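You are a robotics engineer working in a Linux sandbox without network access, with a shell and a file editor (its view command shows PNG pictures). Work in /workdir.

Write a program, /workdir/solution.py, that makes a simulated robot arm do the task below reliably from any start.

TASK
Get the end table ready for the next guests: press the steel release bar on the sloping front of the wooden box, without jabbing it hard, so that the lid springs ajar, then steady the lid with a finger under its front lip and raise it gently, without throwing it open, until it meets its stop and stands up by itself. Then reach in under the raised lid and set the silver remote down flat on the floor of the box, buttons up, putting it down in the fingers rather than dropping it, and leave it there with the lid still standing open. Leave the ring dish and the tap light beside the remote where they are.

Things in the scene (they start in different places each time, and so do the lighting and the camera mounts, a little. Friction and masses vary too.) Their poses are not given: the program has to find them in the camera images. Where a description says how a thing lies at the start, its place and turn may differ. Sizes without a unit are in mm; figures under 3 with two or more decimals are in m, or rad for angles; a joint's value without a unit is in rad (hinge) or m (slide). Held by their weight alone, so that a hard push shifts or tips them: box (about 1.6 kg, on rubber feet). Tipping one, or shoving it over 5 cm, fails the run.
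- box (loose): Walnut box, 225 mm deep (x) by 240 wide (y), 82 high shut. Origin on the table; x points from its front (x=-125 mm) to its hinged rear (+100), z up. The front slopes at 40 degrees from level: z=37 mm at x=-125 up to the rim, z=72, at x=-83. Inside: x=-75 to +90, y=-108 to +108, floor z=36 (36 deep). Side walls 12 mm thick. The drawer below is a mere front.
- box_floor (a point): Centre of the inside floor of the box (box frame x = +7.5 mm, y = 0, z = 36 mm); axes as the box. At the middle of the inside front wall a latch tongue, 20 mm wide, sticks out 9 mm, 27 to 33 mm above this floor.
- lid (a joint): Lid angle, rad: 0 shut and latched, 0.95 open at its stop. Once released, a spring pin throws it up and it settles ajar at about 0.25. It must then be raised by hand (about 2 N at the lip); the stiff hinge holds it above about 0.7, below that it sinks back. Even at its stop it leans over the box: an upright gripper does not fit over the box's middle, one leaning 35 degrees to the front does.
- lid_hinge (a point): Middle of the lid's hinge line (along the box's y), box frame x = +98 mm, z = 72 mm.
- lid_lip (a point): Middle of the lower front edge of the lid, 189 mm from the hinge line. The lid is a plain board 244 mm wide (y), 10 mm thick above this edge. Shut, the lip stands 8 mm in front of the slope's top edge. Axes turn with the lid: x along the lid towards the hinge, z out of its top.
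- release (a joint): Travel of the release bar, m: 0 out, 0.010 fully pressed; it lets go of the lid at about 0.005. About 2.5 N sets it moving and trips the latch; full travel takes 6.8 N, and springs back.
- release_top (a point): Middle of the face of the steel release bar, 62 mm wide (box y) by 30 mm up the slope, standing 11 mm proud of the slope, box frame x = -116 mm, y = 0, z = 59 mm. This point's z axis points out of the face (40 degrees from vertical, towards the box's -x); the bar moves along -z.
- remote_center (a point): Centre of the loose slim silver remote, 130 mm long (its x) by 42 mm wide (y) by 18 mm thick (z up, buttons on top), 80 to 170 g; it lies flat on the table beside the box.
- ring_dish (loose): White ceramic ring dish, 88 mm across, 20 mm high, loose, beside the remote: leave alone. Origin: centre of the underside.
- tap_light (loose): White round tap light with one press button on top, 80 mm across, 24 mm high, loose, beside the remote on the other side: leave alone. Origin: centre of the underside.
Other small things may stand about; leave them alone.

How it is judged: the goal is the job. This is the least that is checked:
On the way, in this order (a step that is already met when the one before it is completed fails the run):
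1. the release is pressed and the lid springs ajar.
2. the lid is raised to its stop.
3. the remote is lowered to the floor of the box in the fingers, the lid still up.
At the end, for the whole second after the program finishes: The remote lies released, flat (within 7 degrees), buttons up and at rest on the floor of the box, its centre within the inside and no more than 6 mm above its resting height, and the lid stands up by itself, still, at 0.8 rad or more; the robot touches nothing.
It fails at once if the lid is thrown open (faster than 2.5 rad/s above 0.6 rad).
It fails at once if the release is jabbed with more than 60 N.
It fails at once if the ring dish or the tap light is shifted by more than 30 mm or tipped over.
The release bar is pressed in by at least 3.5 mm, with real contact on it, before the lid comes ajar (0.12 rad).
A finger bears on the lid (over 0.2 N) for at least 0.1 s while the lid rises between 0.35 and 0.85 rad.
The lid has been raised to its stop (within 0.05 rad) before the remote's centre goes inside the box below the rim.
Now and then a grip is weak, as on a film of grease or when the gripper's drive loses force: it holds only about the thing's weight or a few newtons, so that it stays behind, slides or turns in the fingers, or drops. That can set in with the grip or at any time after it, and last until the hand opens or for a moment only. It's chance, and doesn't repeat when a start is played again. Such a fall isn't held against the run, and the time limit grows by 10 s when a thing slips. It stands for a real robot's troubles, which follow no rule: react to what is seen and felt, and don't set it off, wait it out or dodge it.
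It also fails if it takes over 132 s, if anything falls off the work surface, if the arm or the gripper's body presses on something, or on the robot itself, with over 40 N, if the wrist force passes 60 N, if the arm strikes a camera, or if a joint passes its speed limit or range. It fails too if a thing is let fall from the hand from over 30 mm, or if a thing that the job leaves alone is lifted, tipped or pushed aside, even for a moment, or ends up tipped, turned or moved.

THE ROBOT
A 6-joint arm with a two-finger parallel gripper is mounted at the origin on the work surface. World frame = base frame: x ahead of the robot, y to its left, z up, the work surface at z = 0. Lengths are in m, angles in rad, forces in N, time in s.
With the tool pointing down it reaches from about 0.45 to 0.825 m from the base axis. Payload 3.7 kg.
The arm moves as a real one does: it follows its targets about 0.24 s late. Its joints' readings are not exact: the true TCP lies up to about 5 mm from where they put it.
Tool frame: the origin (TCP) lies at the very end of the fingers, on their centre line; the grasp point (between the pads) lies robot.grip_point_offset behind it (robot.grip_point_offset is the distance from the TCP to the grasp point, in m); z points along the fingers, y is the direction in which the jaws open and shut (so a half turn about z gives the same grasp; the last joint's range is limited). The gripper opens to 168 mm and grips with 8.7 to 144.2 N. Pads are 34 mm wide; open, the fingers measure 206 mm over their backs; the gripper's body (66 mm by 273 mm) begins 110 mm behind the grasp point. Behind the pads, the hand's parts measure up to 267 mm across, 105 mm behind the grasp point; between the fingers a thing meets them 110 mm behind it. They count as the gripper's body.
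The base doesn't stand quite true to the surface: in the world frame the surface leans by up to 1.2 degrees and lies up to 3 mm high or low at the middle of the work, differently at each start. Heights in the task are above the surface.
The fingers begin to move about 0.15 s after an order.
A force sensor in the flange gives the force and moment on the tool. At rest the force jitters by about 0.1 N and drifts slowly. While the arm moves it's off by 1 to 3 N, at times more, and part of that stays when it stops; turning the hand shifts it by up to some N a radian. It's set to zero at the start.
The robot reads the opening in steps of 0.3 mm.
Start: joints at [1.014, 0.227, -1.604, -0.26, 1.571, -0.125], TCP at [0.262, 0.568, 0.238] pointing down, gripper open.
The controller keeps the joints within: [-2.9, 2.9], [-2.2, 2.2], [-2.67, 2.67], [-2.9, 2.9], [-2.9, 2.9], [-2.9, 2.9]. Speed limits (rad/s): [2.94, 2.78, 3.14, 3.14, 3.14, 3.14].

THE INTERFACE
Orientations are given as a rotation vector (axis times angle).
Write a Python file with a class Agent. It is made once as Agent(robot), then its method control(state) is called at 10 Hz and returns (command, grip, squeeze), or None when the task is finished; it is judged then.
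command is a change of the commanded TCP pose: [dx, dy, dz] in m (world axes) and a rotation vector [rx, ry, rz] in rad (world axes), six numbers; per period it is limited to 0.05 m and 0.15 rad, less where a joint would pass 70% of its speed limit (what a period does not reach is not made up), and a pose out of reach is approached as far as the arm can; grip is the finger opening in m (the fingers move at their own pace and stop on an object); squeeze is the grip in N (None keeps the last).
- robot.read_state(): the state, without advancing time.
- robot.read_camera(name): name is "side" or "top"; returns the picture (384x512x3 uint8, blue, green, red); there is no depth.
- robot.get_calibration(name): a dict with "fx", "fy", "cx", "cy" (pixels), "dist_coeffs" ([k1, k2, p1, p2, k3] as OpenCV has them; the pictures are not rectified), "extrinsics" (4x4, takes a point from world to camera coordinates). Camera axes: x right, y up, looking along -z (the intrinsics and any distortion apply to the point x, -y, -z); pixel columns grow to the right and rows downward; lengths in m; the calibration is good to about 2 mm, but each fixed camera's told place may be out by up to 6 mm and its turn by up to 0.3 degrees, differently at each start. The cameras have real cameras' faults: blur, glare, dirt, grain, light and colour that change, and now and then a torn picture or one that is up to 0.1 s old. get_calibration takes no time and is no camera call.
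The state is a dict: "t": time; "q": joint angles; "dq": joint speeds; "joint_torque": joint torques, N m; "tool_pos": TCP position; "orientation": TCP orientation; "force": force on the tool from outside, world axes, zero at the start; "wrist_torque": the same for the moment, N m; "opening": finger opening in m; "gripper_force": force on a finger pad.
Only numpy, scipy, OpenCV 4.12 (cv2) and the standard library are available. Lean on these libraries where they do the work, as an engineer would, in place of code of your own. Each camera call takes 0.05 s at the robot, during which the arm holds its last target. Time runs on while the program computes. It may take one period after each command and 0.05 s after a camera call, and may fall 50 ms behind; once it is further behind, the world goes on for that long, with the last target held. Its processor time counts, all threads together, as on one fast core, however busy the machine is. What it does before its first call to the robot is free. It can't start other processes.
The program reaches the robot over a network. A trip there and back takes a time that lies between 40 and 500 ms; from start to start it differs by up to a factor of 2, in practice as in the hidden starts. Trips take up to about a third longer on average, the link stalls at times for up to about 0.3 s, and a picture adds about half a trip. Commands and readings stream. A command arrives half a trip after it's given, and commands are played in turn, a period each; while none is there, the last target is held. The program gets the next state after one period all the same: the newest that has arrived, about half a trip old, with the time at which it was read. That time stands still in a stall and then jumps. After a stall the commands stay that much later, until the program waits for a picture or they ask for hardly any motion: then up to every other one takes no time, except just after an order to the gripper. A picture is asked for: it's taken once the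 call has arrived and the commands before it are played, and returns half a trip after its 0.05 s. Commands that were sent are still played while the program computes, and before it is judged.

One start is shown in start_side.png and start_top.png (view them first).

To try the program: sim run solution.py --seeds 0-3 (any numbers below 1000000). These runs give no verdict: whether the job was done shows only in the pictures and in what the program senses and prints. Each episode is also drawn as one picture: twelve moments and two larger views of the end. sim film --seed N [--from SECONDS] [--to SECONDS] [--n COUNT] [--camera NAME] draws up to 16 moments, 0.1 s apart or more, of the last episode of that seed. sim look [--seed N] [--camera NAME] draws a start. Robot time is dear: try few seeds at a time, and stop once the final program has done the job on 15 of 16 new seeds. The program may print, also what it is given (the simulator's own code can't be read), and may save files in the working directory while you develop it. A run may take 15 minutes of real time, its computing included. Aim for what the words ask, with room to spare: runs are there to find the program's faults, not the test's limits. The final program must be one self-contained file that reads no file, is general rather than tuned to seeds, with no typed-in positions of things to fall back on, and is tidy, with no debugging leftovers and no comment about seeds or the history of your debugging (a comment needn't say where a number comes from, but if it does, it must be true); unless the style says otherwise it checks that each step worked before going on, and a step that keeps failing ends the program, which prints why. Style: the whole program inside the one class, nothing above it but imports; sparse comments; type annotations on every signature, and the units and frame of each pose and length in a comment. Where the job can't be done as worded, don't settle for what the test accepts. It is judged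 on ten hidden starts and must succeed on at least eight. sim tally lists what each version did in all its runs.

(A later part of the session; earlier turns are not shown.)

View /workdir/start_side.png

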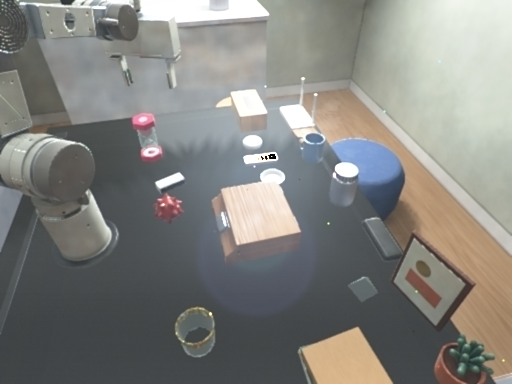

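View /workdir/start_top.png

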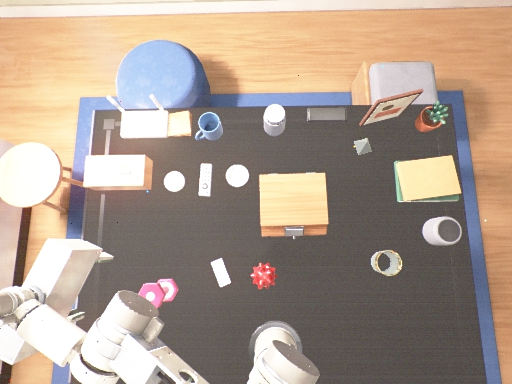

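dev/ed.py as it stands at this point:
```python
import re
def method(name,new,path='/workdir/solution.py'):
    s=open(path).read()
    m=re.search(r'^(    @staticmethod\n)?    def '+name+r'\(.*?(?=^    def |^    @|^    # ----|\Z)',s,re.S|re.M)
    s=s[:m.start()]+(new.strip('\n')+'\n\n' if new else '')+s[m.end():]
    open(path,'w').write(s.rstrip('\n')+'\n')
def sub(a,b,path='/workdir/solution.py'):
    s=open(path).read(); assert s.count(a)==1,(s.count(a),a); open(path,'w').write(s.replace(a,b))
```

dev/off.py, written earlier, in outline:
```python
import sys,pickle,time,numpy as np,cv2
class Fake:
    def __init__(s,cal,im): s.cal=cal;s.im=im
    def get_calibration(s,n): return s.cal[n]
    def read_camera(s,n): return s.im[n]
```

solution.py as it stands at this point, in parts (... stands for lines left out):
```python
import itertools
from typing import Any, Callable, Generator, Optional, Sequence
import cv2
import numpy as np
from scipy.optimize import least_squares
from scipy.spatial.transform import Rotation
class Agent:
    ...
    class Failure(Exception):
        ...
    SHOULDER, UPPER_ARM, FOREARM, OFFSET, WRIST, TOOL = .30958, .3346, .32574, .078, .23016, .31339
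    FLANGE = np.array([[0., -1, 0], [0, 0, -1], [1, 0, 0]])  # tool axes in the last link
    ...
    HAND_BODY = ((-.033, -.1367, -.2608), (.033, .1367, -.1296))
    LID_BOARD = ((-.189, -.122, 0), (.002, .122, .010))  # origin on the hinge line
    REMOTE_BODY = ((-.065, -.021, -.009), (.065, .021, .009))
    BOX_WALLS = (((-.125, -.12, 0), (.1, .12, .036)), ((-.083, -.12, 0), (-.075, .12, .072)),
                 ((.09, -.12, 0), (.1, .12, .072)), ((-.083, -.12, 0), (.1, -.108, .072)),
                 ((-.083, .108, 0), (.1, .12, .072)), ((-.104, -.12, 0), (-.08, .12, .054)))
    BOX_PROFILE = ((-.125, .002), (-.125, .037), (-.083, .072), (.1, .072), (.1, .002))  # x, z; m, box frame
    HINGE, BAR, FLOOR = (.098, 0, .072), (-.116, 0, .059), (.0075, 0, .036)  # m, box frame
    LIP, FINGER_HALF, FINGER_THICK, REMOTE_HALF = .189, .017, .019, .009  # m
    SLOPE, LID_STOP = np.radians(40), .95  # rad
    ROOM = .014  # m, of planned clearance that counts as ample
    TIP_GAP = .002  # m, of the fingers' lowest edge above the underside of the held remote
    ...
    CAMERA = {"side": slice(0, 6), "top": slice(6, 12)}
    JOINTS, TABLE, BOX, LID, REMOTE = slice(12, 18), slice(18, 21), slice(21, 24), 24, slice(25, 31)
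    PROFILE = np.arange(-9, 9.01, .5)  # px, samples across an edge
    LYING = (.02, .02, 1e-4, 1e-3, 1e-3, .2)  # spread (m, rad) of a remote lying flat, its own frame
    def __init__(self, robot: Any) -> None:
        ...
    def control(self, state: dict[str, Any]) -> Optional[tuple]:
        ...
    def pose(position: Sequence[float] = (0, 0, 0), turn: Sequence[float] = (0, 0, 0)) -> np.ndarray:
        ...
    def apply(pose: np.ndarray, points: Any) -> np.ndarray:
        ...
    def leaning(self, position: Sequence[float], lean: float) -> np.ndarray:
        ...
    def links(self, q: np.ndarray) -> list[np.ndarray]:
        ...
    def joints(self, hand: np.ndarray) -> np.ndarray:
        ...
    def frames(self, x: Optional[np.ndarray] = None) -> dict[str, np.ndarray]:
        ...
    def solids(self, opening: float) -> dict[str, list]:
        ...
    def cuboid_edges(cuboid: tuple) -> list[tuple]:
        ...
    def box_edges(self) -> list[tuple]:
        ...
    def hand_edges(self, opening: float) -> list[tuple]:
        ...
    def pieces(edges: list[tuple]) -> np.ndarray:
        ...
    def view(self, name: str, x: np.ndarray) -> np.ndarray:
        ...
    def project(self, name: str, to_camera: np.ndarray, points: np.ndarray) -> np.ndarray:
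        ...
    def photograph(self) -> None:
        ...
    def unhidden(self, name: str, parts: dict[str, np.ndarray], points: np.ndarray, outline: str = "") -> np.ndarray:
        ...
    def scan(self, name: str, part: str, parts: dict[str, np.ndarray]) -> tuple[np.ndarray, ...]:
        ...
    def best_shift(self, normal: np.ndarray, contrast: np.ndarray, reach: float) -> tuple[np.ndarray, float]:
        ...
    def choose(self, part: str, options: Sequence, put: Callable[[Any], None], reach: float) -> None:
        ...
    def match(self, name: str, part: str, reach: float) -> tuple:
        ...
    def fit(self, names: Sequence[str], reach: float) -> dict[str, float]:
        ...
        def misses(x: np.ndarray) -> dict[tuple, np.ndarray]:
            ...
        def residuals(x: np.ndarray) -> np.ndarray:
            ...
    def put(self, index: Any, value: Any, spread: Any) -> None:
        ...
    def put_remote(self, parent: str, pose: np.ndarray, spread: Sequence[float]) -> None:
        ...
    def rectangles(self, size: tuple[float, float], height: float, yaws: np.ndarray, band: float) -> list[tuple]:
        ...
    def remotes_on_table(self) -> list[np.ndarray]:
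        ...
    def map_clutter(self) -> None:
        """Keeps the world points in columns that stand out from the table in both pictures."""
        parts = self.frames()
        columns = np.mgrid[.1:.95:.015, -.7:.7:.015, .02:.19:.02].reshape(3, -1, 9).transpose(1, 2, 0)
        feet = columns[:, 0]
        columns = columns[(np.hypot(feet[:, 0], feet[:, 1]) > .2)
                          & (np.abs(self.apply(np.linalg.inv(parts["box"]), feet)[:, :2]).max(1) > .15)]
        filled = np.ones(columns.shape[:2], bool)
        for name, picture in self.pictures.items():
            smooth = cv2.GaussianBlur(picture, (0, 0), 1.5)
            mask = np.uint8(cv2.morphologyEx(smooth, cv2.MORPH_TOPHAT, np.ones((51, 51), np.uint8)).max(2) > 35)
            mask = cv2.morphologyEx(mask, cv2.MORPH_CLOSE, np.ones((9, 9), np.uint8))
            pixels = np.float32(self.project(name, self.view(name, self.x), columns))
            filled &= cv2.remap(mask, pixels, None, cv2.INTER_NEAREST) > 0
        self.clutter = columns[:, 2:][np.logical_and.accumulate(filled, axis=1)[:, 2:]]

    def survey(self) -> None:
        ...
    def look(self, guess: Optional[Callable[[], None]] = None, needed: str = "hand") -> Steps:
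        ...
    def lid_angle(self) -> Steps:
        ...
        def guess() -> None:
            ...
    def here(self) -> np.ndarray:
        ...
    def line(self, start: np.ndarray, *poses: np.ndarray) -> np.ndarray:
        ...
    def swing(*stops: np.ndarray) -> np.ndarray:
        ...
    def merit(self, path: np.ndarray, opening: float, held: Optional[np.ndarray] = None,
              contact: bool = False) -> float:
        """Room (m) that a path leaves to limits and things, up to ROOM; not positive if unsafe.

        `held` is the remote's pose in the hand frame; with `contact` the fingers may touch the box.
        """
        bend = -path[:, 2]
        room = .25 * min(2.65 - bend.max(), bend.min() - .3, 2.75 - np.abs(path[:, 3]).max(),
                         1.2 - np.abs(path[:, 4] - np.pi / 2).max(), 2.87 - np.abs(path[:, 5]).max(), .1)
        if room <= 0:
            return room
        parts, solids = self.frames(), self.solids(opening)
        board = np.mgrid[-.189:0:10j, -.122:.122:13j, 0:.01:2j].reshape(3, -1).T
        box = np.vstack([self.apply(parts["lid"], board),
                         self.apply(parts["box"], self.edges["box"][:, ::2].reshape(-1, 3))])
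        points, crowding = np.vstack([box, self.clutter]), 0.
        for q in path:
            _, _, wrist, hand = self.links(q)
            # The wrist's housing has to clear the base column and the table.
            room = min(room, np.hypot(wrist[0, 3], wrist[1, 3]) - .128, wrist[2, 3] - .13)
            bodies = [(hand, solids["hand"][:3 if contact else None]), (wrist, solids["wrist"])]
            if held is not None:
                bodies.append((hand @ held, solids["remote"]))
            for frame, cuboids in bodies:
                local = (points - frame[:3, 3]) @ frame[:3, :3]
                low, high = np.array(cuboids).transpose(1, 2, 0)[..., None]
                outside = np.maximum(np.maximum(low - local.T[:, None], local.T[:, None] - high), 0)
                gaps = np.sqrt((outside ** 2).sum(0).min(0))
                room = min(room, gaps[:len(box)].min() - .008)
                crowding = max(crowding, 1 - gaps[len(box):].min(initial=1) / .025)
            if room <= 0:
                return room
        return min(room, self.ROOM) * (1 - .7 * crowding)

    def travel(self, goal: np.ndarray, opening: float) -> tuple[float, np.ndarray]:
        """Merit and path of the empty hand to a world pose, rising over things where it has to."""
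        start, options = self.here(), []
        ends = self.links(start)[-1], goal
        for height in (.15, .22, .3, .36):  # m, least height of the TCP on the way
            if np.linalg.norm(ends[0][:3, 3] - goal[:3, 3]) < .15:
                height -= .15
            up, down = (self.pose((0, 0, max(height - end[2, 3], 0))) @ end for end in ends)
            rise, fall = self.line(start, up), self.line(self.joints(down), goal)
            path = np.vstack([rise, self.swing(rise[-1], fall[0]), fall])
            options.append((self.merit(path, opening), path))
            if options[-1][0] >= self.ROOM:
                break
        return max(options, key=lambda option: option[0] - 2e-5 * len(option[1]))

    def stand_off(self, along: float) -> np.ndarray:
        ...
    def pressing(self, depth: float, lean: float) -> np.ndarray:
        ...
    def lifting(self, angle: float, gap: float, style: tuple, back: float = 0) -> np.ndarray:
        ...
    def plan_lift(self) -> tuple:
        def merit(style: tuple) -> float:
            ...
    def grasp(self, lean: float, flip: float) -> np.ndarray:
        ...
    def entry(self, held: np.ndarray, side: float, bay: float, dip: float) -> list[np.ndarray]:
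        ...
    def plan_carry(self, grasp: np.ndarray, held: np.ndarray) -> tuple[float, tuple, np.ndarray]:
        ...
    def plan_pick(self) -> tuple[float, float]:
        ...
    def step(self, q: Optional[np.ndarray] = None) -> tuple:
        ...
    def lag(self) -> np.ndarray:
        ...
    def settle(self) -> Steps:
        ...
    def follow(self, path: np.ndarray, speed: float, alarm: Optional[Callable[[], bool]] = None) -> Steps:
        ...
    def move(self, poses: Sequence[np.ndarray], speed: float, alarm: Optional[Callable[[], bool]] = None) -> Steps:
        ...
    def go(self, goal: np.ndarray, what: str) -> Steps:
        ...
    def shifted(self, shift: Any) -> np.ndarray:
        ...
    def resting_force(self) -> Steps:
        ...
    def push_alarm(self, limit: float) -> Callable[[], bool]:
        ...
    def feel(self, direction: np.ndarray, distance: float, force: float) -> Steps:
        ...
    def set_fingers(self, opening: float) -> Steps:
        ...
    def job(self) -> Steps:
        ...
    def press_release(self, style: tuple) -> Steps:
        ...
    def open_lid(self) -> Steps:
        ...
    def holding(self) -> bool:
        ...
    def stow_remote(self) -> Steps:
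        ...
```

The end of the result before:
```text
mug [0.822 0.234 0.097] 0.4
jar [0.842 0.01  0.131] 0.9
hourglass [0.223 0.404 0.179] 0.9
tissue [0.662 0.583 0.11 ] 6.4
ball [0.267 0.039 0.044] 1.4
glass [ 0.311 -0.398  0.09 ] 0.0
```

```bash
cd /workdir/dev; python3 - <<'E'
from ed import *
sub("self.clutter = columns[:, 2:][np.logical_and.accumulate(filled, axis=1)[:, 2:]]","self.clutter = columns[:, 3:][np.logical_and.accumulate(filled, axis=1)[:, 3:]]")
sub("        columns = columns[(np.hypot(feet[:, 0], feet[:, 1]) > .2)\n","        columns = columns[(np.hypot(feet[:, 0], feet[:, 1]) > .2)\n                          & (np.linalg.norm(feet - parts[\"remote\"][:3, 3], axis=1) > .18)\n")
sub("(1 - .7 * crowding)","(1 - .5 * crowding)")
sub("""        for height in (.15, .22, .3, .36):  # m, least height of the TCP on the way
            if np.linalg.norm(ends[0][:3, 3] - goal[:3, 3]) < .15:
                height -= .15
""","""        near = np.linalg.norm(ends[0][:2, 3] - goal[:2, 3]) < .15
        for height in (0, .15, .3) if near else (.22, .3, .36):  # m, least height of the TCP on the way
""")
E
cat > wrap.py <<'E'

import pickle as _pk, time as _tm
_Base=Agent
class Agent(_Base):
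    def __init__(s,robot):
        s.log=[];s.shots=[];s.ev=[];s.raw={}
        class Rb:
            def __getattr__(_,k): return getattr(robot,k)
            def read_camera(_,n):
                s.raw[n]=robot.read_camera(n); return s.raw[n]
        super().__init__(Rb())
    def say(s,*a):
        m=f"[{s.state['t']:5.1f}] "+' '.join(str(x) for x in a); print(m); s.ev.append(m)
    def control(s,st):
        try: c=super().control(st)
        except Exception:
            import traceback; print(traceback.format_exc()); c=None
        s.log.append((st,s.target.copy(),s.grip))
        if c is None:
            b=s.x[s.BOX]; name=f"/workdir/data/run_{s.calibration['top']['extrinsics'][0,3]*1e5:.0f}.pkl"; print(name)
            _pk.dump((s.calibration,s.log,s.shots,s.ev),open(name,'wb'))
        return c
    def fit(s,names,reach):
        pre=(s.x.copy(),s.cov.copy(),s.remote_on,s.remote_pose.copy())
        r=super().fit(names,reach); F=s.frames()
        s.shots.append((dict(s.raw),s.state,s.x.copy(),s.remote_on,s.remote_pose.copy(),pre))
        P=np.linalg.inv(F[s.remote_on])@F['remote']
        s.say('fit',' '.join(f'{k[0]}{v:.2f}' for k,v in r.items()),'box',(s.x[s.BOX]*1e3).round(0),f'lid {s.x[s.LID]:.3f}','tcp',((F['hand'][:3,3]-s.state['tool_pos'])*1e3).round(1),s.remote_on,(P[:3,3]*1e3).round(0),(s.x[s.REMOTE]*[1e3,1e3,1e3,57,57,57]).round(1))
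        return r
    def feel(s,d,dist,f):
        r=yield from super().feel(d,dist,f); s.say('feel',None if r is None else round(r*1e3,1)); return r
    def plan_lift(s):
        r=super().plan_lift(); s.say('lift',np.round(r,2)); return r
    def plan_pick(s,*a):
        r=super().plan_pick(*a); s.say('pick',np.round(r,2)); return r
    def follow(s,*a,**k):
        r=yield from super().follow(*a,**k)
        if not r: s.say('ALARM',s.state['opening'],np.round(s.state['force'],1))
        return r
E
cat > go.sh <<'E'
cd /workdir; cat solution.py dev/wrap.py $2 > dev/run.py; sim run dev/run.py --seeds $1
E
bash go.sh 0
```

```text
seed 0: ran (57.85 s, 1.31 s of it while the program computed)
  peaks (forces smoothed over 0.04 s; joint_speed as a share of its limit): {'wrist_N': 39.48, 'joint_speed': 0.34}
  printed:
    [  0.0] fit b0.76 l0.91 r0.97 box [ 608.  145. -192.] lid 0.000 tcp [-0.  0.  0.] table [ 607. -220.    9.] [-4.9 -1.9  0.   0.  -0.   1.3]
    [  0.0] lift [ 0.07 -0.  ]
    [  4.6] fit h0.77 b0.61 l0.89 r0.97 box [ 606.  146. -191.] lid -0.000 tcp [-1.5  0.3 -1.7] table [ 605. -219.    9.] [-6.6 -0.6  0.   0.  -0.   1.4]
    [ 10.9] fit h0.67 b0.64 l0.84 r0.97 box [ 605.  145. -191.] lid 0.245 tcp [-1.8  0.6 -2. ] table [ 605. -219.    9.] [-6.8 -0.7  0.  -0.  -0.   1.4]
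    [ 25.3] feel None
    [ 28.9] fit h0.91 b0.62 l0.81 r0.83 box [ 610.  144. -202.] lid 0.968 tcp [-2.  -0.1 -3.7] table [ 604. -219.    9.] [-7.6 -1.4  0.  -0.   0.   1.4]
    [ 28.9] pick [0.61 0.  ]
    [ 34.9] fit h0.97 b0.73 l0.94 r1.00 box [ 613.  142. -209.] lid 0.960 tcp [-2.3  0.6 -4.2] table [ 605. -221.    9.] [-6.8 -2.8  0.  -0.   0.   1.4]
    [ 40.0] feel 6.0
    [ 43.9] fit h0.88 b0.79 l0.97 r1.00 box [ 614.  141. -212.] lid 0.956 tcp [-2.4 -0.5 -3.3] hand [-11.  -0.  -5.] [-0.5  0.2  0.3  0.1  0.7 -0. ]
    [ 51.8] feel 7.3
    [ 55.1] fit h0.83 b0.53 l0.97 r0.69 box [ 613.  141. -213.] lid 0.955 tcp [-1.9 -1.5 -3.5] box [  7. -40.  45.] [-1.2 -2.2 -0.   0.  -0.  -0.6]
    Done: the remote lies in the box and the lid stands open.
    /workdir/data/run_1823.pkl
seed 0 drawn, picture: /workdir/pics/film_22_0.png
1 run
```

View /workdir/pics/film_22_0.png

```bash
cd /workdir; python3 -c "import matplotlib" ; cat > dev/tr.py <<'E'
import sys,pickle,numpy as np
sys.path[:0]=['.','dev']
from off import Fake
from solution import Agent
np.set_printoptions(precision=1,suppress=True,linewidth=220,floatmode='fixed',sign=' ')
cal,log,shots,ev=pickle.load(open(f'data/run_{sys.argv[1]}.pkl','rb'))
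a=Agent(Fake(cal,None))
for r in sys.argv[2:]:
  t0,t1,k=(list(map(float,r.split(':')))+[1])[:3]
  for st,tg,g in log[::int(k)]:
    if t0<=st['t']<=t1:
        T=a.links(tg)[-1]
        print(f"{st['t']:5.2f}",st['tool_pos']*1e3,(T[:3,3]-st['tool_pos'])*1e3,'F',st['force'],'M',st['wrist_torque']*10,f"{st['opening']*1e3:.1f} {st['gripper_force']:.1f} dq {np.abs(st['dq']).max():.3f}")
  print()
E
python3 dev/tr.py 1823 7.5:10.9 16:27:2 37.5:42.5 49.5:53.5
```

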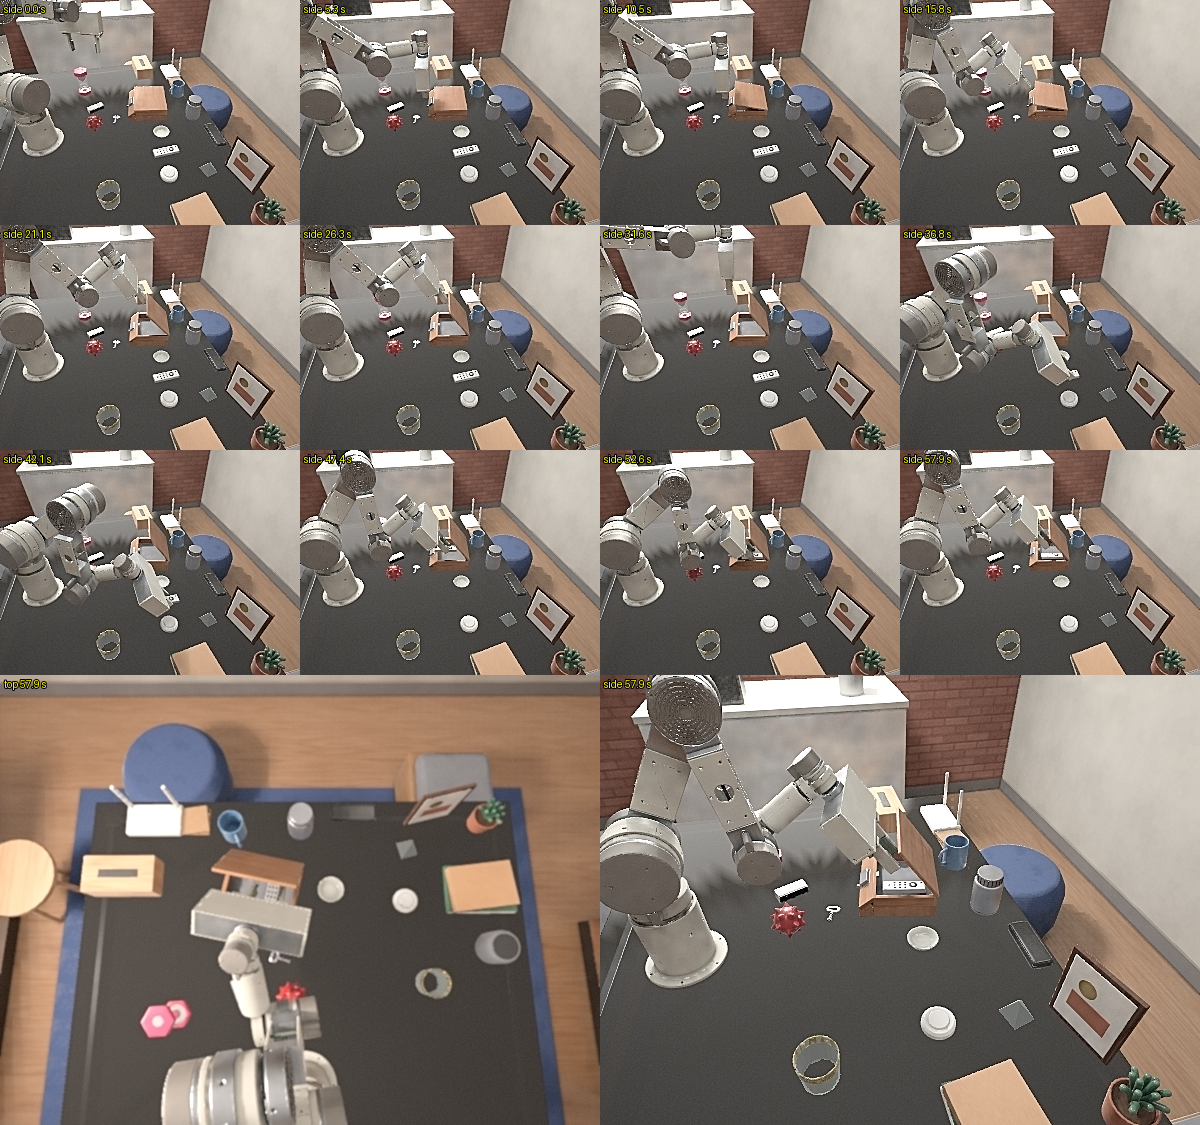

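```text
 7.53 [ 474.1  170.4   69.7] [ 0.2 -0.3 -1.6] F [ 4.6 -5.0 -0.2] M [-2.4 -1.6 -0.6] 0.6 0.0 dq 0.005
 7.63 [ 474.1  170.4   69.5] [ 0.7 -0.4 -1.9] F [ 4.6 -4.9 -0.0] M [-2.4 -1.5 -0.6] 0.6 0.0 dq 0.004
 7.73 [ 474.1  170.4   69.4] [ 1.3 -0.5 -2.5] F [ 4.7 -4.6 -0.1] M [-2.3 -1.5 -0.6] 0.6 0.0 dq 0.003
 7.83 [ 474.0  170.4   69.3] [ 2.1 -0.6 -3.4] F [ 4.6 -4.7  0.1] M [-2.2 -1.7 -0.6] 0.6 0.0 dq 0.001
 7.94 [ 473.9  170.3   69.2] [ 3.0 -0.7 -4.2] F [ 4.8 -4.6 -0.1] M [-2.3 -1.6 -0.7] 0.6 0.0 dq 0.002
 8.03 [ 474.0  170.3   69.0] [ 3.7 -0.8 -5.0] F [ 4.8 -4.9 -0.0] M [-2.2 -1.6 -0.5] 0.6 0.0 dq 0.007
 8.13 [ 473.9  170.2   68.6] [ 4.5 -0.9 -5.5] F [ 4.8 -4.7 -0.2] M [-2.2 -1.7 -0.6] 0.6 0.0 dq 0.016
 8.24 [ 473.9  170.1   67.9] [ 5.3 -0.9 -5.7] F [ 4.1 -4.9  0.6] M [-2.3 -1.5 -0.6] 0.6 0.0 dq 0.024
 8.34 [ 474.3  170.0   67.2] [ 5.6 -0.9 -5.9] F [ 3.7 -5.1  1.0] M [-2.3 -1.3 -0.6] 0.6 0.0 dq 0.034
 8.43 [ 475.2  170.0   66.8] [ 5.4 -1.0 -6.3] F [ 3.7 -5.3  0.5] M [-2.3 -1.4 -0.6] 0.6 0.0 dq 0.039
 8.54 [ 476.2  169.9   66.0] [ 4.9 -1.0 -6.2] F [ 4.3 -4.6  0.2] M [-2.3 -1.5 -0.6] 0.6 0.0 dq 0.043
 8.64 [ 477.0  169.8   65.2] [ 4.5 -0.9 -5.8] F [ 1.7 -5.3  2.3] M [-2.7  4.1 -0.8] 0.6 1.5 dq 0.044
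 8.74 [ 477.7  169.7   64.3] [ 4.0 -0.9 -5.2] F [ 1.7 -5.4  2.5] M [-3.9  5.1 -0.8] 0.6 1.6 dq 0.045
 8.84 [ 478.5  169.5   63.4] [ 3.3 -0.8 -4.4] F [ 1.4 -5.3  2.3] M [-3.9  5.6 -0.8] 0.6 1.6 dq 0.045
 8.93 [ 479.2  169.4   62.5] [ 2.6 -0.6 -3.5] F [ 0.7 -5.5  2.2] M [-4.1  6.0 -0.9] 0.6 1.7 dq 0.044
 9.03 [ 479.8  169.3   61.8] [ 1.9 -0.5 -2.7] F [ 0.9 -6.0  2.4] M [-4.3  6.1 -0.8] 0.6 1.6 dq 0.041
 9.14 [ 480.6  169.2   60.9] [ 1.2 -0.4 -1.8] F [ 1.2 -5.5  2.2] M [-4.2  5.8 -0.8] 0.6 1.5 dq 0.032
 9.24 [ 481.0  169.1   60.3] [ 0.7 -0.3 -1.3] F [-0.2 -5.8  3.6] M [-4.8  9.1 -0.9] 0.6 2.4 dq 0.024
 9.34 [ 481.4  169.0   59.9] [-1.1  0.0  1.0] F [ 0.1 -5.6  3.7] M [-4.9  9.8 -1.0] 0.6 2.5 dq 0.015
 9.43 [ 481.6  169.0   59.7] [-4.1  0.6  5.1] F [-0.3 -5.9  3.6] M [-5.0 10.5 -0.9] 0.6 2.6 dq 0.008
 9.54 [ 481.7  169.0   59.6] [-6.9  1.1 11.4] F [-0.5 -5.9  3.2] M [-5.1 11.1 -0.9] 0.6 2.6 dq 0.003
 9.63 [ 481.7  169.0   59.6] [-9.6  1.6 19.9] F [-0.7 -5.9  3.2] M [-5.2 11.6 -1.0] 0.6 2.7 dq 0.002
 9.72 [ 481.7  169.0   59.5] [-12.5   2.1  29.3] F [-1.0 -6.1  3.1] M [-5.4 11.9 -0.9] 0.6 2.7 dq 0.001
 9.84 [ 481.7  169.0   59.5] [-14.0   2.3  36.8] F [-1.0 -6.3  3.0] M [-5.3 12.4 -1.0] 0.6 2.7 dq 0.004
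 9.93 [ 481.4  169.0   60.1] [-13.9   2.3  42.0] F [-2.0 -4.8  1.5] M [-1.5 14.6 -0.8] 0.6 2.5 dq 0.060
10.03 [ 479.8  169.2   62.2] [-12.4   2.1  43.2] F [-0.7 -3.0 -0.7] M [ 1.1 12.3 -0.7] 0.6 1.9 dq 0.142
10.14 [ 477.4  169.6   67.0] [-9.9  1.6 39.3] F [ 4.7 -4.6 -1.6] M [-2.5 -1.8 -0.6] 0.6 0.0 dq 0.236
10.24 [ 475.3  170.2   74.5] [-7.9  1.0 31.9] F [ 3.9 -4.3 -0.2] M [-2.3 -1.6 -0.7] 0.6 0.0 dq 0.304
10.34 [ 472.8  170.9   83.0] [-5.3  0.4 23.3] F [ 4.0 -5.2 -0.5] M [-2.3 -1.4 -0.5] 0.6 0.0 dq 0.313
10.44 [ 470.0  171.2   90.7] [-2.6  0.0 15.6] F [ 3.5 -4.1 -0.3] M [-2.3 -0.8 -0.6] 0.6 0.0 dq 0.287
10.54 [ 469.0  171.5   97.5] [-1.5 -0.2  8.9] F [ 4.5 -5.2  0.4] M [-2.4 -1.2 -0.5] 0.6 0.0 dq 0.227
10.62 [ 468.6  171.5  101.6] [-1.2 -0.3  4.7] F [ 4.5 -5.2  0.5] M [-2.4 -1.5 -0.6] 0.6 0.0 dq 0.164
10.72 [ 468.1  171.4  104.4] [-0.7 -0.2  2.0] F [ 4.2 -5.2  0.4] M [-2.4 -1.4 -0.7] 0.6 0.0 dq 0.094
10.84 [ 467.6  171.4  105.5] [-0.1 -0.1  0.9] F [ 4.2 -4.8  0.0] M [-2.3 -1.4 -0.6] 0.6 0.0 dq 0.038

16.07 [ 502.3  235.5  115.5] [ 21.8  -4.8 -21.2] F [ 3.5 -5.0  3.3] M [ 0.9 12.7 -1.1] 0.6 0.0 dq 0.112
16.27 [ 509.1  234.1  109.3] [ 14.9  -3.4 -15.0] F [ 3.6 -4.9  3.1] M [ 1.0 12.7 -1.0] 0.6 0.0 dq 0.212
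16.40 [ 514.1  232.8  103.7] [ 9.9 -2.0 -9.4] F [ 2.9 -5.3  2.7] M [ 0.9 12.8 -1.1] 0.6 0.0 dq 0.209
16.67 [ 521.9  231.0   96.1] [ 2.1 -0.3 -1.8] F [ 3.5 -4.5  2.7] M [ 1.0 12.7 -1.0] 0.6 0.0 dq 0.073
16.86 [ 523.7  231.0   95.4] [ 1.0 -0.4 -0.7] F [ 3.6 -4.8  2.8] M [ 1.0 12.7 -1.1] 0.6 0.0 dq 0.010
17.07 [ 524.1  231.1   95.3] [ 3.7 -1.1  1.7] F [ 3.6 -4.7  2.9] M [ 0.9 12.6 -1.1] 0.6 0.0 dq 0.005
17.27 [ 524.1  231.0   95.0] [ 8.3 -2.0  7.0] F [ 3.6 -5.0  2.8] M [ 0.9 12.8 -1.1] 0.6 0.0 dq 0.002
17.47 [ 524.4  230.9   95.1] [11.9 -2.8 13.6] F [ 3.3 -5.8  2.7] M [ 0.8 13.0 -1.2] 0.6 0.0 dq 0.009
17.65 [ 525.8  230.4   95.3] [13.8 -3.1 20.6] F [ 3.0 -5.2  1.5] M [ 0.8 13.3 -1.2] 0.6 0.0 dq 0.060
17.85 [ 529.6  229.7   99.1] [13.6 -3.3 24.0] F [ 3.4 -4.1  1.8] M [ 1.1 13.0 -0.9] 0.6 0.0 dq 0.114
18.07 [ 533.6  229.1  104.8] [13.5 -3.5 25.2] F [-2.2 -3.2  1.9] M [ 3.2 26.2 -1.4] 0.6 2.6 dq 0.140
18.27 [ 537.3  228.5  112.2] [14.0 -3.9 24.5] F [-2.1 -3.7  1.9] M [ 3.9 26.0 -1.0] 0.6 2.6 dq 0.152
18.47 [ 540.7  227.8  119.2] [15.1 -4.3 24.1] F [-2.1 -3.3  2.3] M [ 4.4 25.7 -0.8] 0.6 2.7 dq 0.153
18.68 [ 544.6  227.0  126.5] [16.0 -4.5 23.0] F [-2.4 -2.6  2.8] M [ 4.9 25.7 -0.5] 0.6 2.6 dq 0.151
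18.88 [ 548.7  226.1  133.4] [16.7 -4.7 22.5] F [-2.5 -3.0  2.9] M [ 4.7 25.3 -0.7] 0.6 2.6 dq 0.150
19.05 [ 552.5  225.2  139.3] [17.7 -4.9 22.9] F [-2.3 -3.2  3.4] M [ 4.7 25.2 -0.7] 0.6 2.6 dq 0.146
19.27 [ 557.6  224.1  146.4] [17.6 -4.8 22.1] F [-3.5 -2.8  3.6] M [ 4.6 25.1 -0.7] 0.6 2.6 dq 0.142
19.47 [ 562.4  223.0  152.8] [18.0 -4.9 21.6] F [-3.6 -2.8  4.5] M [ 4.5 24.7 -0.8] 0.6 2.5 dq 0.141
19.67 [ 567.2  221.9  159.2] [18.6 -5.0 21.0] F [-3.8 -2.4  4.7] M [ 4.1 24.4 -1.0] 0.6 2.4 dq 0.140
19.88 [ 572.3  220.6  165.8] [19.1 -4.9 19.9] F [-2.3 -3.5  3.4] M [ 3.4 21.8 -1.0] 0.6 1.8 dq 0.136
20.06 [ 577.0  219.5  171.4] [20.2 -5.0 19.5] F [-0.6 -3.4  3.4] M [ 2.8 20.6 -1.2] 0.6 1.6 dq 0.132
20.27 [ 582.6  218.1  177.4] [18.6 -4.4 16.9] F [-0.4 -4.1  3.3] M [ 2.9 19.8 -1.0] 0.6 1.5 dq 0.127
20.47 [ 588.2  216.7  182.9] [14.6 -3.4 12.9] F [ 0.1 -4.0  3.4] M [ 2.6 19.0 -1.2] 0.6 1.3 dq 0.121
20.67 [ 594.0  215.3  188.3] [ 8.9 -2.1  7.5] F [ 0.4 -4.0  3.1] M [ 1.9 18.7 -1.5] 0.6 1.2 dq 0.111
20.88 [ 599.1  214.2  192.9] [ 3.8 -0.9  2.9] F [ 0.3 -4.7  3.6] M [ 1.4 18.2 -1.8] 0.6 1.1 dq 0.075
21.07 [ 601.8  213.6  195.3] [ 1.0 -0.3  0.4] F [ 0.6 -4.7  3.5] M [ 1.0 18.0 -2.1] 0.6 1.1 dq 0.033
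21.27 [ 602.6  213.4  196.0] [ 0.2 -0.2 -0.2] F [ 0.3 -4.7  3.9] M [ 0.5 18.1 -2.5] 0.6 1.1 dq 0.007
21.47 [ 602.8  213.4  196.1] [ 0.5 -0.2 -0.0] F [ 0.1 -4.8  3.3] M [ 0.4 18.1 -2.5] 0.6 1.1 dq 0.002
21.66 [ 602.9  213.4  196.2] [ 1.4 -0.4  0.5] F [ 0.5 -4.7  3.0] M [ 0.1 18.2 -2.7] 0.6 1.0 dq 0.001
21.87 [ 602.9  213.4  196.2] [ 2.4 -0.7  1.1] F [ 0.9 -4.8  3.2] M [ 0.0 18.2 -2.8] 0.6 1.0 dq 0.000
22.07 [ 603.1  213.4  196.4] [ 2.5 -0.7  1.2] F [ 0.7 -5.0  3.5] M [-0.4 18.4 -3.0] 0.6 1.0 dq 0.009
22.27 [ 603.9  213.2  197.0] [ 2.5 -0.7  1.1] F [ 0.2 -4.8  3.3] M [-0.2 18.5 -2.9] 0.6 1.0 dq 0.014
22.46 [ 604.8  213.1  197.5] [ 2.5 -0.8  1.1] F [ 0.5 -4.4  3.4] M [ 0.4 18.1 -2.5] 0.6 1.0 dq 0.014
22.68 [ 605.5  213.0  198.0] [ 2.5 -0.8  1.1] F [ 0.7 -5.1  2.9] M [ 0.8 17.9 -2.2] 0.6 1.0 dq 0.007
22.87 [ 606.1  212.8  198.3] [ 2.5 -0.8  1.2] F [ 1.2 -3.9  3.3] M [ 1.2 17.7 -1.9] 0.6 1.0 dq 0.012
23.07 [ 607.0  212.7  198.9] [ 2.5 -0.8  1.1] F [ 0.4 -4.9  3.6] M [ 1.4 17.5 -1.8] 0.6 1.0 dq 0.013
23.27 [ 607.7  212.5  199.4] [ 2.5 -0.8  1.1] F [ 0.3 -4.3  3.3] M [ 1.7 17.7 -1.5] 0.6 1.0 dq 0.010
23.47 [ 608.3  212.3  199.7] [ 2.5 -0.8  1.2] F [ 0.5 -4.3  3.3] M [ 1.8 17.6 -1.5] 0.6 1.0 dq 0.010
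23.67 [ 609.1  212.2  200.2] [ 2.5 -0.7  1.2] F [ 0.3 -4.7  3.1] M [ 1.7 17.4 -1.4] 0.6 1.0 dq 0.013
23.87 [ 609.9  212.0  200.7] [ 2.5 -0.7  1.2] F [ 0.5 -4.4  3.1] M [ 1.7 17.5 -1.4] 0.6 1.0 dq 0.013
24.07 [ 610.6  211.8  201.2] [ 2.5 -0.7  1.2] F [ 0.7 -4.3  2.7] M [ 1.7 17.5 -1.5] 0.6 1.0 dq 0.009
24.27 [ 611.3  211.7  201.6] [ 2.5 -0.7  1.2] F [ 1.0 -4.5  3.2] M [ 1.4 17.4 -1.6] 0.6 1.0 dq 0.012
24.47 [ 612.1  211.5  202.1] [ 2.5 -0.7  1.2] F [ 0.7 -4.9  3.4] M [ 1.4 17.4 -1.7] 0.6 0.9 dq 0.012
24.68 [ 612.9  211.3  202.6] [ 2.4 -0.7  1.1] F [ 0.7 -4.2  3.6] M [ 1.5 17.4 -1.6] 0.6 0.9 dq 0.010
24.85 [ 613.5  211.2  203.0] [ 1.8 -0.6  0.7] F [ 0.3 -4.4  3.4] M [ 1.3 17.4 -1.7] 0.6 0.9 dq 0.011
25.07 [ 614.3  211.0  203.5] [ 1.0 -0.4  0.2] F [ 0.7 -4.6  3.1] M [ 1.2 17.5 -1.7] 0.6 0.9 dq 0.012
25.27 [ 615.0  210.9  204.0] [ 0.3 -0.2 -0.3] F [ 0.6 -4.6  3.3] M [ 1.1 17.4 -1.8] 0.6 0.9 dq 0.009
25.46 [ 615.3  210.8  204.2] [-4.0  0.7 -3.1] F [ 0.5 -4.5  3.0] M [ 1.2 17.3 -1.9] 0.6 0.9 dq 0.002
25.68 [ 615.4  210.8  204.2] [-13.3   2.8  -9.1] F [ 0.8 -4.6  3.4] M [ 0.9 17.3 -2.0] 0.6 0.9 dq 0.001
25.88 [ 615.4  210.8  204.2] [-23.7   4.8 -15.6] F [ 0.8 -4.3  3.6] M [ 1.1 17.2 -1.8] 0.6 0.9 dq 0.002
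26.06 [ 614.5  210.8  203.9] [-27.8   5.8 -18.3] F [ 3.8 -5.2  3.7] M [ 0.7 12.0 -1.2] 0.6 0.0 dq 0.062
26.27 [ 607.2  212.6  199.5] [-21.1   4.9 -15.0] F [ 3.8 -4.9  2.8] M [ 0.9 12.3 -1.1] 0.6 0.0 dq 0.137
26.47 [ 597.5  214.9  193.0] [-12.6   6.1 -11.7] F [ 4.4 -5.1  2.9] M [ 0.9 12.8 -1.1] 0.6 0.0 dq 0.140
26.67 [ 590.0  216.4  187.9] [-10.7   9.8  -9.8] F [ 3.7 -4.5  2.7] M [ 1.0 13.0 -1.1] 0.6 0.0 dq 0.077
26.86 [ 587.1  216.8  185.5] [-19.5  13.5  -6.8] F [ 3.4 -5.3  4.0] M [ 0.7 11.7 -1.3] 0.6 0.0 dq 0.098
26.92 [ 586.1  217.0  183.7] [-35.7  16.0  -0.3] F [ 3.5 -5.1  2.0] M [ 0.5 13.1 -1.4] 0.6 0.0 dq 0.213

37.55 [ 618.5 -221.4   26.8] [ 0.1 -0.1 -9.3] F [ 3.5 -4.3  2.7] M [-1.8 14.5 -1.0] 80.0 0.0 dq 0.152
37.65 [ 618.5 -221.3   23.1] [ 0.0 -0.2 -5.6] F [ 2.8 -4.1  3.7] M [-1.7 14.5 -0.9] 80.0 0.0 dq 0.112
37.74 [ 618.6 -221.3   20.8] [-0.0 -0.2 -3.3] F [ 3.0 -4.2  3.9] M [-1.7 14.3 -1.0] 80.0 0.0 dq 0.074
37.85 [ 618.6 -221.3   19.3] [-0.1 -0.2 -1.8] F [ 3.2 -3.9  3.6] M [-1.7 14.4 -1.0] 80.0 0.0 dq 0.035
37.95 [ 618.7 -221.3   18.8] [-0.2 -0.1 -1.3] F [ 3.4 -3.5  3.7] M [-1.7 14.4 -1.0] 80.0 0.0 dq 0.014
38.03 [ 618.8 -221.4   18.7] [-0.3 -0.1 -1.2] F [ 3.3 -3.5  3.2] M [-1.6 14.3 -0.9] 80.0 0.0 dq 0.007
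38.15 [ 618.8 -221.4   18.6] [-0.3 -0.1 -1.1] F [ 3.3 -4.0  3.4] M [-1.8 14.3 -1.0] 80.0 0.0 dq 0.005
38.25 [ 618.8 -221.3   18.4] [-0.2 -0.1 -1.5] F [ 3.4 -4.2  3.3] M [-1.7 14.2 -1.1] 80.0 0.0 dq 0.004
38.34 [ 618.8 -221.3   18.3] [-0.2 -0.1 -1.9] F [ 3.8 -4.1  3.5] M [-1.7 14.3 -1.0] 80.0 0.0 dq 0.002
38.44 [ 618.7 -221.3   18.2] [-0.1 -0.2 -2.4] F [ 3.9 -4.0  3.5] M [-1.8 14.1 -1.1] 80.0 0.0 dq 0.001
38.53 [ 618.7 -221.3   18.1] [-0.1 -0.2 -3.0] F [ 3.8 -3.8  3.6] M [-1.7 14.2 -1.1] 80.0 0.0 dq 0.001
38.64 [ 618.7 -221.3   18.1] [-0.1 -0.2 -3.6] F [ 3.8 -3.8  3.3] M [-1.7 14.1 -1.0] 80.0 0.0 dq 0.001
38.75 [ 618.7 -221.3   18.1] [-0.1 -0.1 -3.9] F [ 3.9 -3.8  3.2] M [-1.8 14.2 -1.0] 80.0 0.0 dq 0.005
38.84 [ 618.7 -221.3   17.9] [-0.2 -0.1 -3.9] F [ 3.5 -4.1  3.4] M [-1.9 14.2 -1.1] 80.0 0.0 dq 0.014
38.95 [ 618.7 -221.3   17.3] [-0.1 -0.1 -3.9] F [ 4.1 -3.4  3.4] M [-1.7 14.2 -0.9] 80.0 0.0 dq 0.020
39.04 [ 618.7 -221.2   16.7] [-0.1 -0.1 -3.9] F [ 3.5 -3.3  3.2] M [-1.7 14.2 -1.0] 80.0 0.0 dq 0.021
39.15 [ 618.7 -221.2   16.1] [-0.1 -0.1 -3.8] F [ 3.2 -2.8  3.3] M [-1.5 14.2 -0.8] 80.0 0.0 dq 0.021
39.25 [ 618.7 -221.2   15.5] [-0.1 -0.2 -3.9] F [ 3.0 -3.4  3.5] M [-1.6 14.4 -0.9] 80.0 0.0 dq 0.018
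39.34 [ 618.7 -221.1   15.0] [-0.1 -0.2 -3.9] F [ 3.3 -3.3  3.4] M [-1.6 14.4 -0.9] 80.0 0.0 dq 0.015
39.45 [ 618.7 -221.1   14.7] [-0.1 -0.2 -3.9] F [ 3.1 -3.7  3.6] M [-1.7 14.3 -1.0] 80.0 0.0 dq 0.011
39.53 [ 618.8 -221.2   14.5] [-0.1 -0.2 -3.9] F [ 3.4 -3.5  3.4] M [-1.6 14.2 -0.8] 80.0 0.0 dq 0.015
39.65 [ 618.8 -221.2   13.9] [-0.1 -0.2 -3.9] F [ 3.1 -3.3  3.7] M [-1.6 14.2 -0.9] 80.0 0.0 dq 0.020
39.74 [ 618.7 -221.2   13.3] [-0.1 -0.2 -3.9] F [ 3.5 -3.6  3.7] M [-1.6 14.1 -0.9] 80.0 0.0 dq 0.021
39.84 [ 618.7 -221.1   12.7] [-0.1 -0.2 -3.9] F [ 3.3 -3.2  3.7] M [-1.5 14.1 -0.9] 80.0 0.1 dq 0.020
39.95 [ 618.9 -221.2   12.4] [-0.2 -0.1 -0.9] F [ 0.4 -1.6  8.6] M [  1.3  14.1   1.1] 80.0 2.5 dq 0.015
40.05 [ 619.0 -221.2   12.3] [-0.3 -0.1 -0.4] F [-3.8 -0.5 12.5] M [  3.7  17.2   2.5] 80.0 4.6 dq 0.012
40.14 [ 619.0 -221.3   12.3] [-0.4 -0.1  0.1] F [-6.5  0.2 15.7] M [  7.2  19.7   4.6] 80.0 6.1 dq 0.011
40.24 [ 619.1 -221.3   12.2] [-0.5 -0.1  0.5] F [-11.4   1.1  20.3] M [  9.8  24.3   6.3] 80.0 8.4 dq 0.015
40.35 [ 619.2 -221.3   12.1] [-0.6 -0.1  1.0] F [-18.6   2.1  27.3] M [ 14.2  31.3   9.2] 80.0 12.0 dq 0.019
40.44 [ 619.3 -221.3   12.1] [-0.7 -0.1  1.5] F [-24.0   2.8  32.7] M [ 16.5  35.4  10.7] 80.0 14.6 dq 0.004
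40.54 [ 619.3 -221.3   12.2] [-0.7 -0.0  1.3] F [-16.3   2.4  22.7] M [ 14.2  31.9   9.7] 80.0 9.6 dq 0.029
40.63 [ 619.4 -221.4   12.4] [-0.8  0.0  1.1] F [-3.9  0.0 11.4] M [  6.0  19.8   3.7] 80.0 3.8 dq 0.030
40.75 [ 619.3 -221.4   12.6] [-0.7 -0.0  1.0] F [ 2.6 -3.0  4.6] M [-0.7 14.3 -0.3] 80.0 0.5 dq 0.019
40.83 [ 619.1 -221.3   12.7] [-0.5 -0.1  0.9] F [ 3.3 -3.1  3.3] M [-1.7 13.8 -0.8] 80.0 0.1 dq 0.019
40.92 [ 618.9 -221.3   12.9] [-0.3 -0.1  0.6] F [ 2.6 -3.3  3.3] M [-1.6 14.4 -0.8] 80.0 0.0 dq 0.021
41.05 [ 618.8 -221.2   13.6] [-0.2 -0.2 -0.1] F [ 3.1 -3.6  3.3] M [-1.6 14.3 -1.0] 80.0 0.0 dq 0.016
41.14 [ 618.8 -221.2   13.9] [-0.2 -0.2 -0.4] F [ 3.2 -3.5  3.3] M [-1.7 14.2 -0.9] 73.6 0.0 dq 0.008
41.24 [ 618.8 -221.2   14.0] [-0.2 -0.2 -0.5] F [ 3.5 -3.4  3.2] M [-1.7 14.3 -1.0] 59.3 0.0 dq 0.003
41.35 [ 618.7 -221.2   14.0] [-0.1 -0.2 -0.5] F [ 3.6 -3.7  2.8] M [-1.7 14.3 -1.0] 42.6 0.0 dq 0.001
41.43 [ 618.7 -221.2   14.0] [-0.1 -0.3  3.6] F [ 3.8 -3.6  2.8] M [-2.1 13.9 -1.2] 41.6 40.0 dq 0.001
41.55 [ 618.7 -221.1   14.0] [ 0.2 -0.5 11.7] F [ 3.6 -3.5  2.7] M [-1.9 14.3 -1.1] 41.6 40.0 dq 0.001
41.65 [ 618.7 -221.1   14.0] [  0.4   0.3  22.9] F [ 3.6 -3.5  2.6] M [-1.7 14.4 -0.9] 41.6 40.0 dq 0.001
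41.75 [ 618.7 -221.1   14.0] [-0.4  5.4 34.3] F [ 3.6 -3.2  2.4] M [-1.6 14.6 -0.9] 41.6 40.0 dq 0.001
41.83 [ 618.7 -221.2   14.0] [-2.3 14.7 45.8] F [ 3.7 -3.4  2.6] M [-1.6 14.7 -0.9] 41.6 40.0 dq 0.001
41.94 [ 618.6 -221.1   14.0] [-5.0 27.8 53.6] F [ 3.8 -3.9  1.9] M [-2.0 15.4 -1.0] 41.6 40.0 dq 0.020
42.04 [ 618.2 -220.9   14.9] [-8.5 44.3 57.4] F [ 3.5 -3.9  0.3] M [-1.9 17.2 -1.0] 41.6 40.0 dq 0.102
42.14 [ 618.2 -220.9   19.2] [-13.7  63.5  55.6] F [ 3.4 -3.9 -0.2] M [-2.0 17.4 -0.9] 41.6 40.0 dq 0.228
42.25 [ 618.5 -221.1   28.7] [-20.1  82.5  49.5] F [ 4.3 -4.8  1.2] M [-2.5 16.9 -1.5] 41.6 40.0 dq 0.343
42.33 [ 618.7 -219.8   38.0] [-27.2  99.5  44.3] F [ 3.5 -5.6  1.4] M [-2.8 16.3 -1.7] 41.6 40.0 dq 0.382
42.44 [ 617.9 -214.4   50.3] [-34.2 111.9  36.7] F [ 3.2 -5.4  2.3] M [-2.7 16.1 -1.8] 41.6 40.0 dq 0.389

49.55 [ 626.5  100.5   61.2] [-0.2 -0.2 -1.5] F [ 3.5 -4.8  2.0] M [ 2.0 16.2 -1.2] 41.6 40.0 dq 0.004
49.66 [ 626.4  100.5   61.0] [-0.2 -0.2 -2.0] F [ 3.7 -4.9  1.8] M [ 2.0 16.2 -1.1] 41.6 40.0 dq 0.003
49.76 [ 626.4  100.5   60.9] [-0.1 -0.1 -2.5] F [ 3.6 -4.8  2.2] M [ 2.0 16.1 -1.1] 41.6 40.0 dq 0.001
49.84 [ 626.4  100.5   60.9] [-0.1 -0.1 -3.0] F [ 3.6 -4.9  2.0] M [ 2.0 16.2 -1.1] 41.6 40.0 dq 0.001
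49.95 [ 626.4  100.5   60.8] [-0.1 -0.1 -3.6] F [ 3.5 -4.8  2.3] M [ 2.0 16.1 -1.2] 41.6 40.0 dq 0.001
50.06 [ 626.4  100.5   60.8] [-0.1 -0.1 -3.9] F [ 3.3 -4.7  2.2] M [ 1.9 16.1 -1.1] 41.6 40.0 dq 0.004
50.15 [ 626.4  100.5   60.6] [-0.2 -0.1 -3.9] F [ 3.6 -5.0  2.2] M [ 2.0 16.0 -1.2] 41.6 40.0 dq 0.015
50.26 [ 626.4  100.5   60.1] [-0.1 -0.1 -3.9] F [ 3.6 -4.7  2.3] M [ 2.0 16.0 -1.1] 41.6 40.0 dq 0.021
50.35 [ 626.4  100.5   59.5] [-0.1 -0.1 -3.9] F [ 3.8 -4.8  2.7] M [ 2.1 16.1 -1.1] 41.6 40.0 dq 0.022
50.45 [ 626.4  100.5   58.8] [-0.1 -0.1 -3.9] F [ 3.9 -4.8  1.8] M [ 2.0 16.2 -1.2] 41.6 40.0 dq 0.021
50.53 [ 626.4  100.5   58.4] [-0.1 -0.1 -3.9] F [ 3.4 -4.6  1.5] M [ 2.0 16.2 -1.1] 41.6 40.0 dq 0.020
50.66 [ 626.4  100.5   57.7] [-0.1 -0.0 -3.9] F [ 3.8 -4.6  1.9] M [ 2.0 16.1 -1.1] 41.6 40.0 dq 0.015
50.73 [ 626.4  100.5   57.5] [-0.1 -0.0 -3.9] F [ 3.4 -4.9  2.1] M [ 2.0 16.2 -1.2] 41.6 40.0 dq 0.012
50.73 [ 626.4  100.5   57.5] [-0.1 -0.0 -3.9] F [ 3.4 -4.9  2.1] M [ 2.0 16.2 -1.2] 41.6 40.0 dq 0.012
50.96 [ 626.5  100.5   56.6] [-0.1 -0.0 -3.6] F [ 3.3 -5.1  2.2] M [ 1.9 16.2 -1.2] 41.6 40.0 dq 0.022
51.05 [ 626.4  100.5   56.0] [-0.1 -0.0 -3.6] F [ 3.3 -5.0  2.4] M [ 1.9 16.2 -1.2] 41.6 40.0 dq 0.022
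51.15 [ 626.4  100.5   55.4] [-0.1 -0.0 -3.6] F [ 3.1 -5.4  1.8] M [ 1.9 16.3 -1.2] 41.6 40.0 dq 0.018
51.26 [ 626.4  100.5   54.9] [-0.1  0.0 -3.8] F [ 3.3 -4.7  2.1] M [ 2.0 16.2 -1.1] 41.6 40.0 dq 0.017
51.36 [ 626.4  100.5   54.4] [-0.1  0.0 -3.9] F [ 3.5 -4.8  1.7] M [ 2.1 16.2 -1.1] 41.6 40.0 dq 0.014
51.46 [ 626.5  100.5   54.3] [-0.1  0.0 -3.9] F [ 3.0 -4.6  2.8] M [ 1.6 15.8 -1.1] 41.6 40.0 dq 0.008
51.56 [ 626.6  100.5   54.2] [-0.2 -0.0 -4.0] F [ 3.2 -4.8  4.0] M [ 0.9 15.3 -1.5] 41.6 40.0 dq 0.013
51.66 [ 626.7  100.5   53.9] [-0.3 -0.1 -0.9] F [ 2.6 -5.2  6.1] M [-0.0 14.8 -1.8] 41.6 40.0 dq 0.019
51.75 [ 626.8  100.5   53.7] [-0.5 -0.1 -0.8] F [ 1.6 -5.4 10.4] M [-1.2 11.8 -2.0] 41.6 40.0 dq 0.022
51.86 [ 627.1  100.5   53.7] [-0.8 -0.1 -0.8] F [ 0.7 -5.3 14.0] M [-2.2  8.8 -2.0] 41.6 40.0 dq 0.020
51.96 [ 627.4  100.5   53.7] [-1.1 -0.1 -0.8] F [-0.5 -5.3 16.7] M [-3.0  6.2 -2.0] 41.6 40.0 dq 0.019
52.06 [ 627.6  100.5   53.7] [-1.3 -0.0 -0.8] F [-1.0 -4.9 19.3] M [-3.8  4.4 -2.2] 41.6 40.0 dq 0.012
52.16 [ 627.7  100.5   53.7] [-1.4 -0.0 -0.8] F [-1.2 -5.2 19.9] M [-4.0  3.6 -2.2] 41.6 40.0 dq 0.001
52.26 [ 627.7  100.5   53.8] [-1.4 -0.0 -0.8] F [ 0.8 -5.8 12.4] M [-2.6 10.1 -2.5] 41.6 40.0 dq 0.033
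52.35 [ 627.7  100.5   54.0] [-1.4 -0.0 -1.0] F [ 4.4 -5.4  7.1] M [ 0.4  8.0 -1.0] 41.6 40.0 dq 0.023
52.45 [ 627.2  100.5   53.7] [-0.9 -0.0 -0.7] F [ 3.5 -5.5  3.3] M [ 1.4 14.3 -1.3] 45.9 0.0 dq 0.025
52.55 [ 626.6  100.6   53.2] [-0.3 -0.1 -0.2] F [ 3.7 -5.1  3.2] M [ 1.5 14.3 -1.2] 59.9 0.0 dq 0.009
52.63 [ 626.5  100.6   53.2] [-0.1 -0.2  1.8] F [ 3.8 -5.2  3.1] M [ 1.5 14.1 -1.2] 65.1 0.0 dq 0.007
52.75 [ 626.5  100.7   53.3] [-0.0 -0.3  5.7] F [ 3.8 -5.2  2.7] M [ 1.5 14.1 -1.2] 66.0 0.0 dq 0.005
52.83 [ 626.5  100.7   53.4] [-0.7 -0.3 11.5] F [ 4.0 -5.2  2.8] M [ 1.5 14.1 -1.3] 66.0 0.0 dq 0.003
52.96 [ 626.4  100.7   53.4] [-2.0 -0.1 19.3] F [ 3.9 -5.3  3.3] M [ 1.5 14.0 -1.2] 66.0 0.0 dq 0.001
53.05 [ 626.4  100.7   53.5] [-4.6  0.3 28.5] F [ 4.1 -5.2  3.1] M [ 1.5 14.0 -1.2] 66.0 0.0 dq 0.001
53.16 [ 626.4  100.7   53.4] [-9.1  1.1 36.5] F [ 4.0 -5.2  3.1] M [ 1.6 14.1 -1.2] 66.0 0.0 dq 0.010
53.25 [ 626.2  100.7   53.8] [-15.3   2.3  42.8] F [ 4.3 -5.3  2.9] M [ 1.5 14.2 -1.3] 66.0 0.0 dq 0.044
53.35 [ 626.1  100.7   55.6] [-21.8   3.7  47.0] F [ 3.6 -4.4  2.2] M [ 1.6 14.5 -1.1] 66.0 0.0 dq 0.110
53.46 [ 626.0  100.7   60.0] [-27.6   4.8  48.8] F [ 3.5 -4.5  3.2] M [ 1.8 14.4 -1.0] 66.0 0.0 dq 0.186

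Traceback (most recent call last):
  File "<string>", line 1, in <module>
    import matplotlib
ModuleNotFoundError: No module named 'matplotlib'
```

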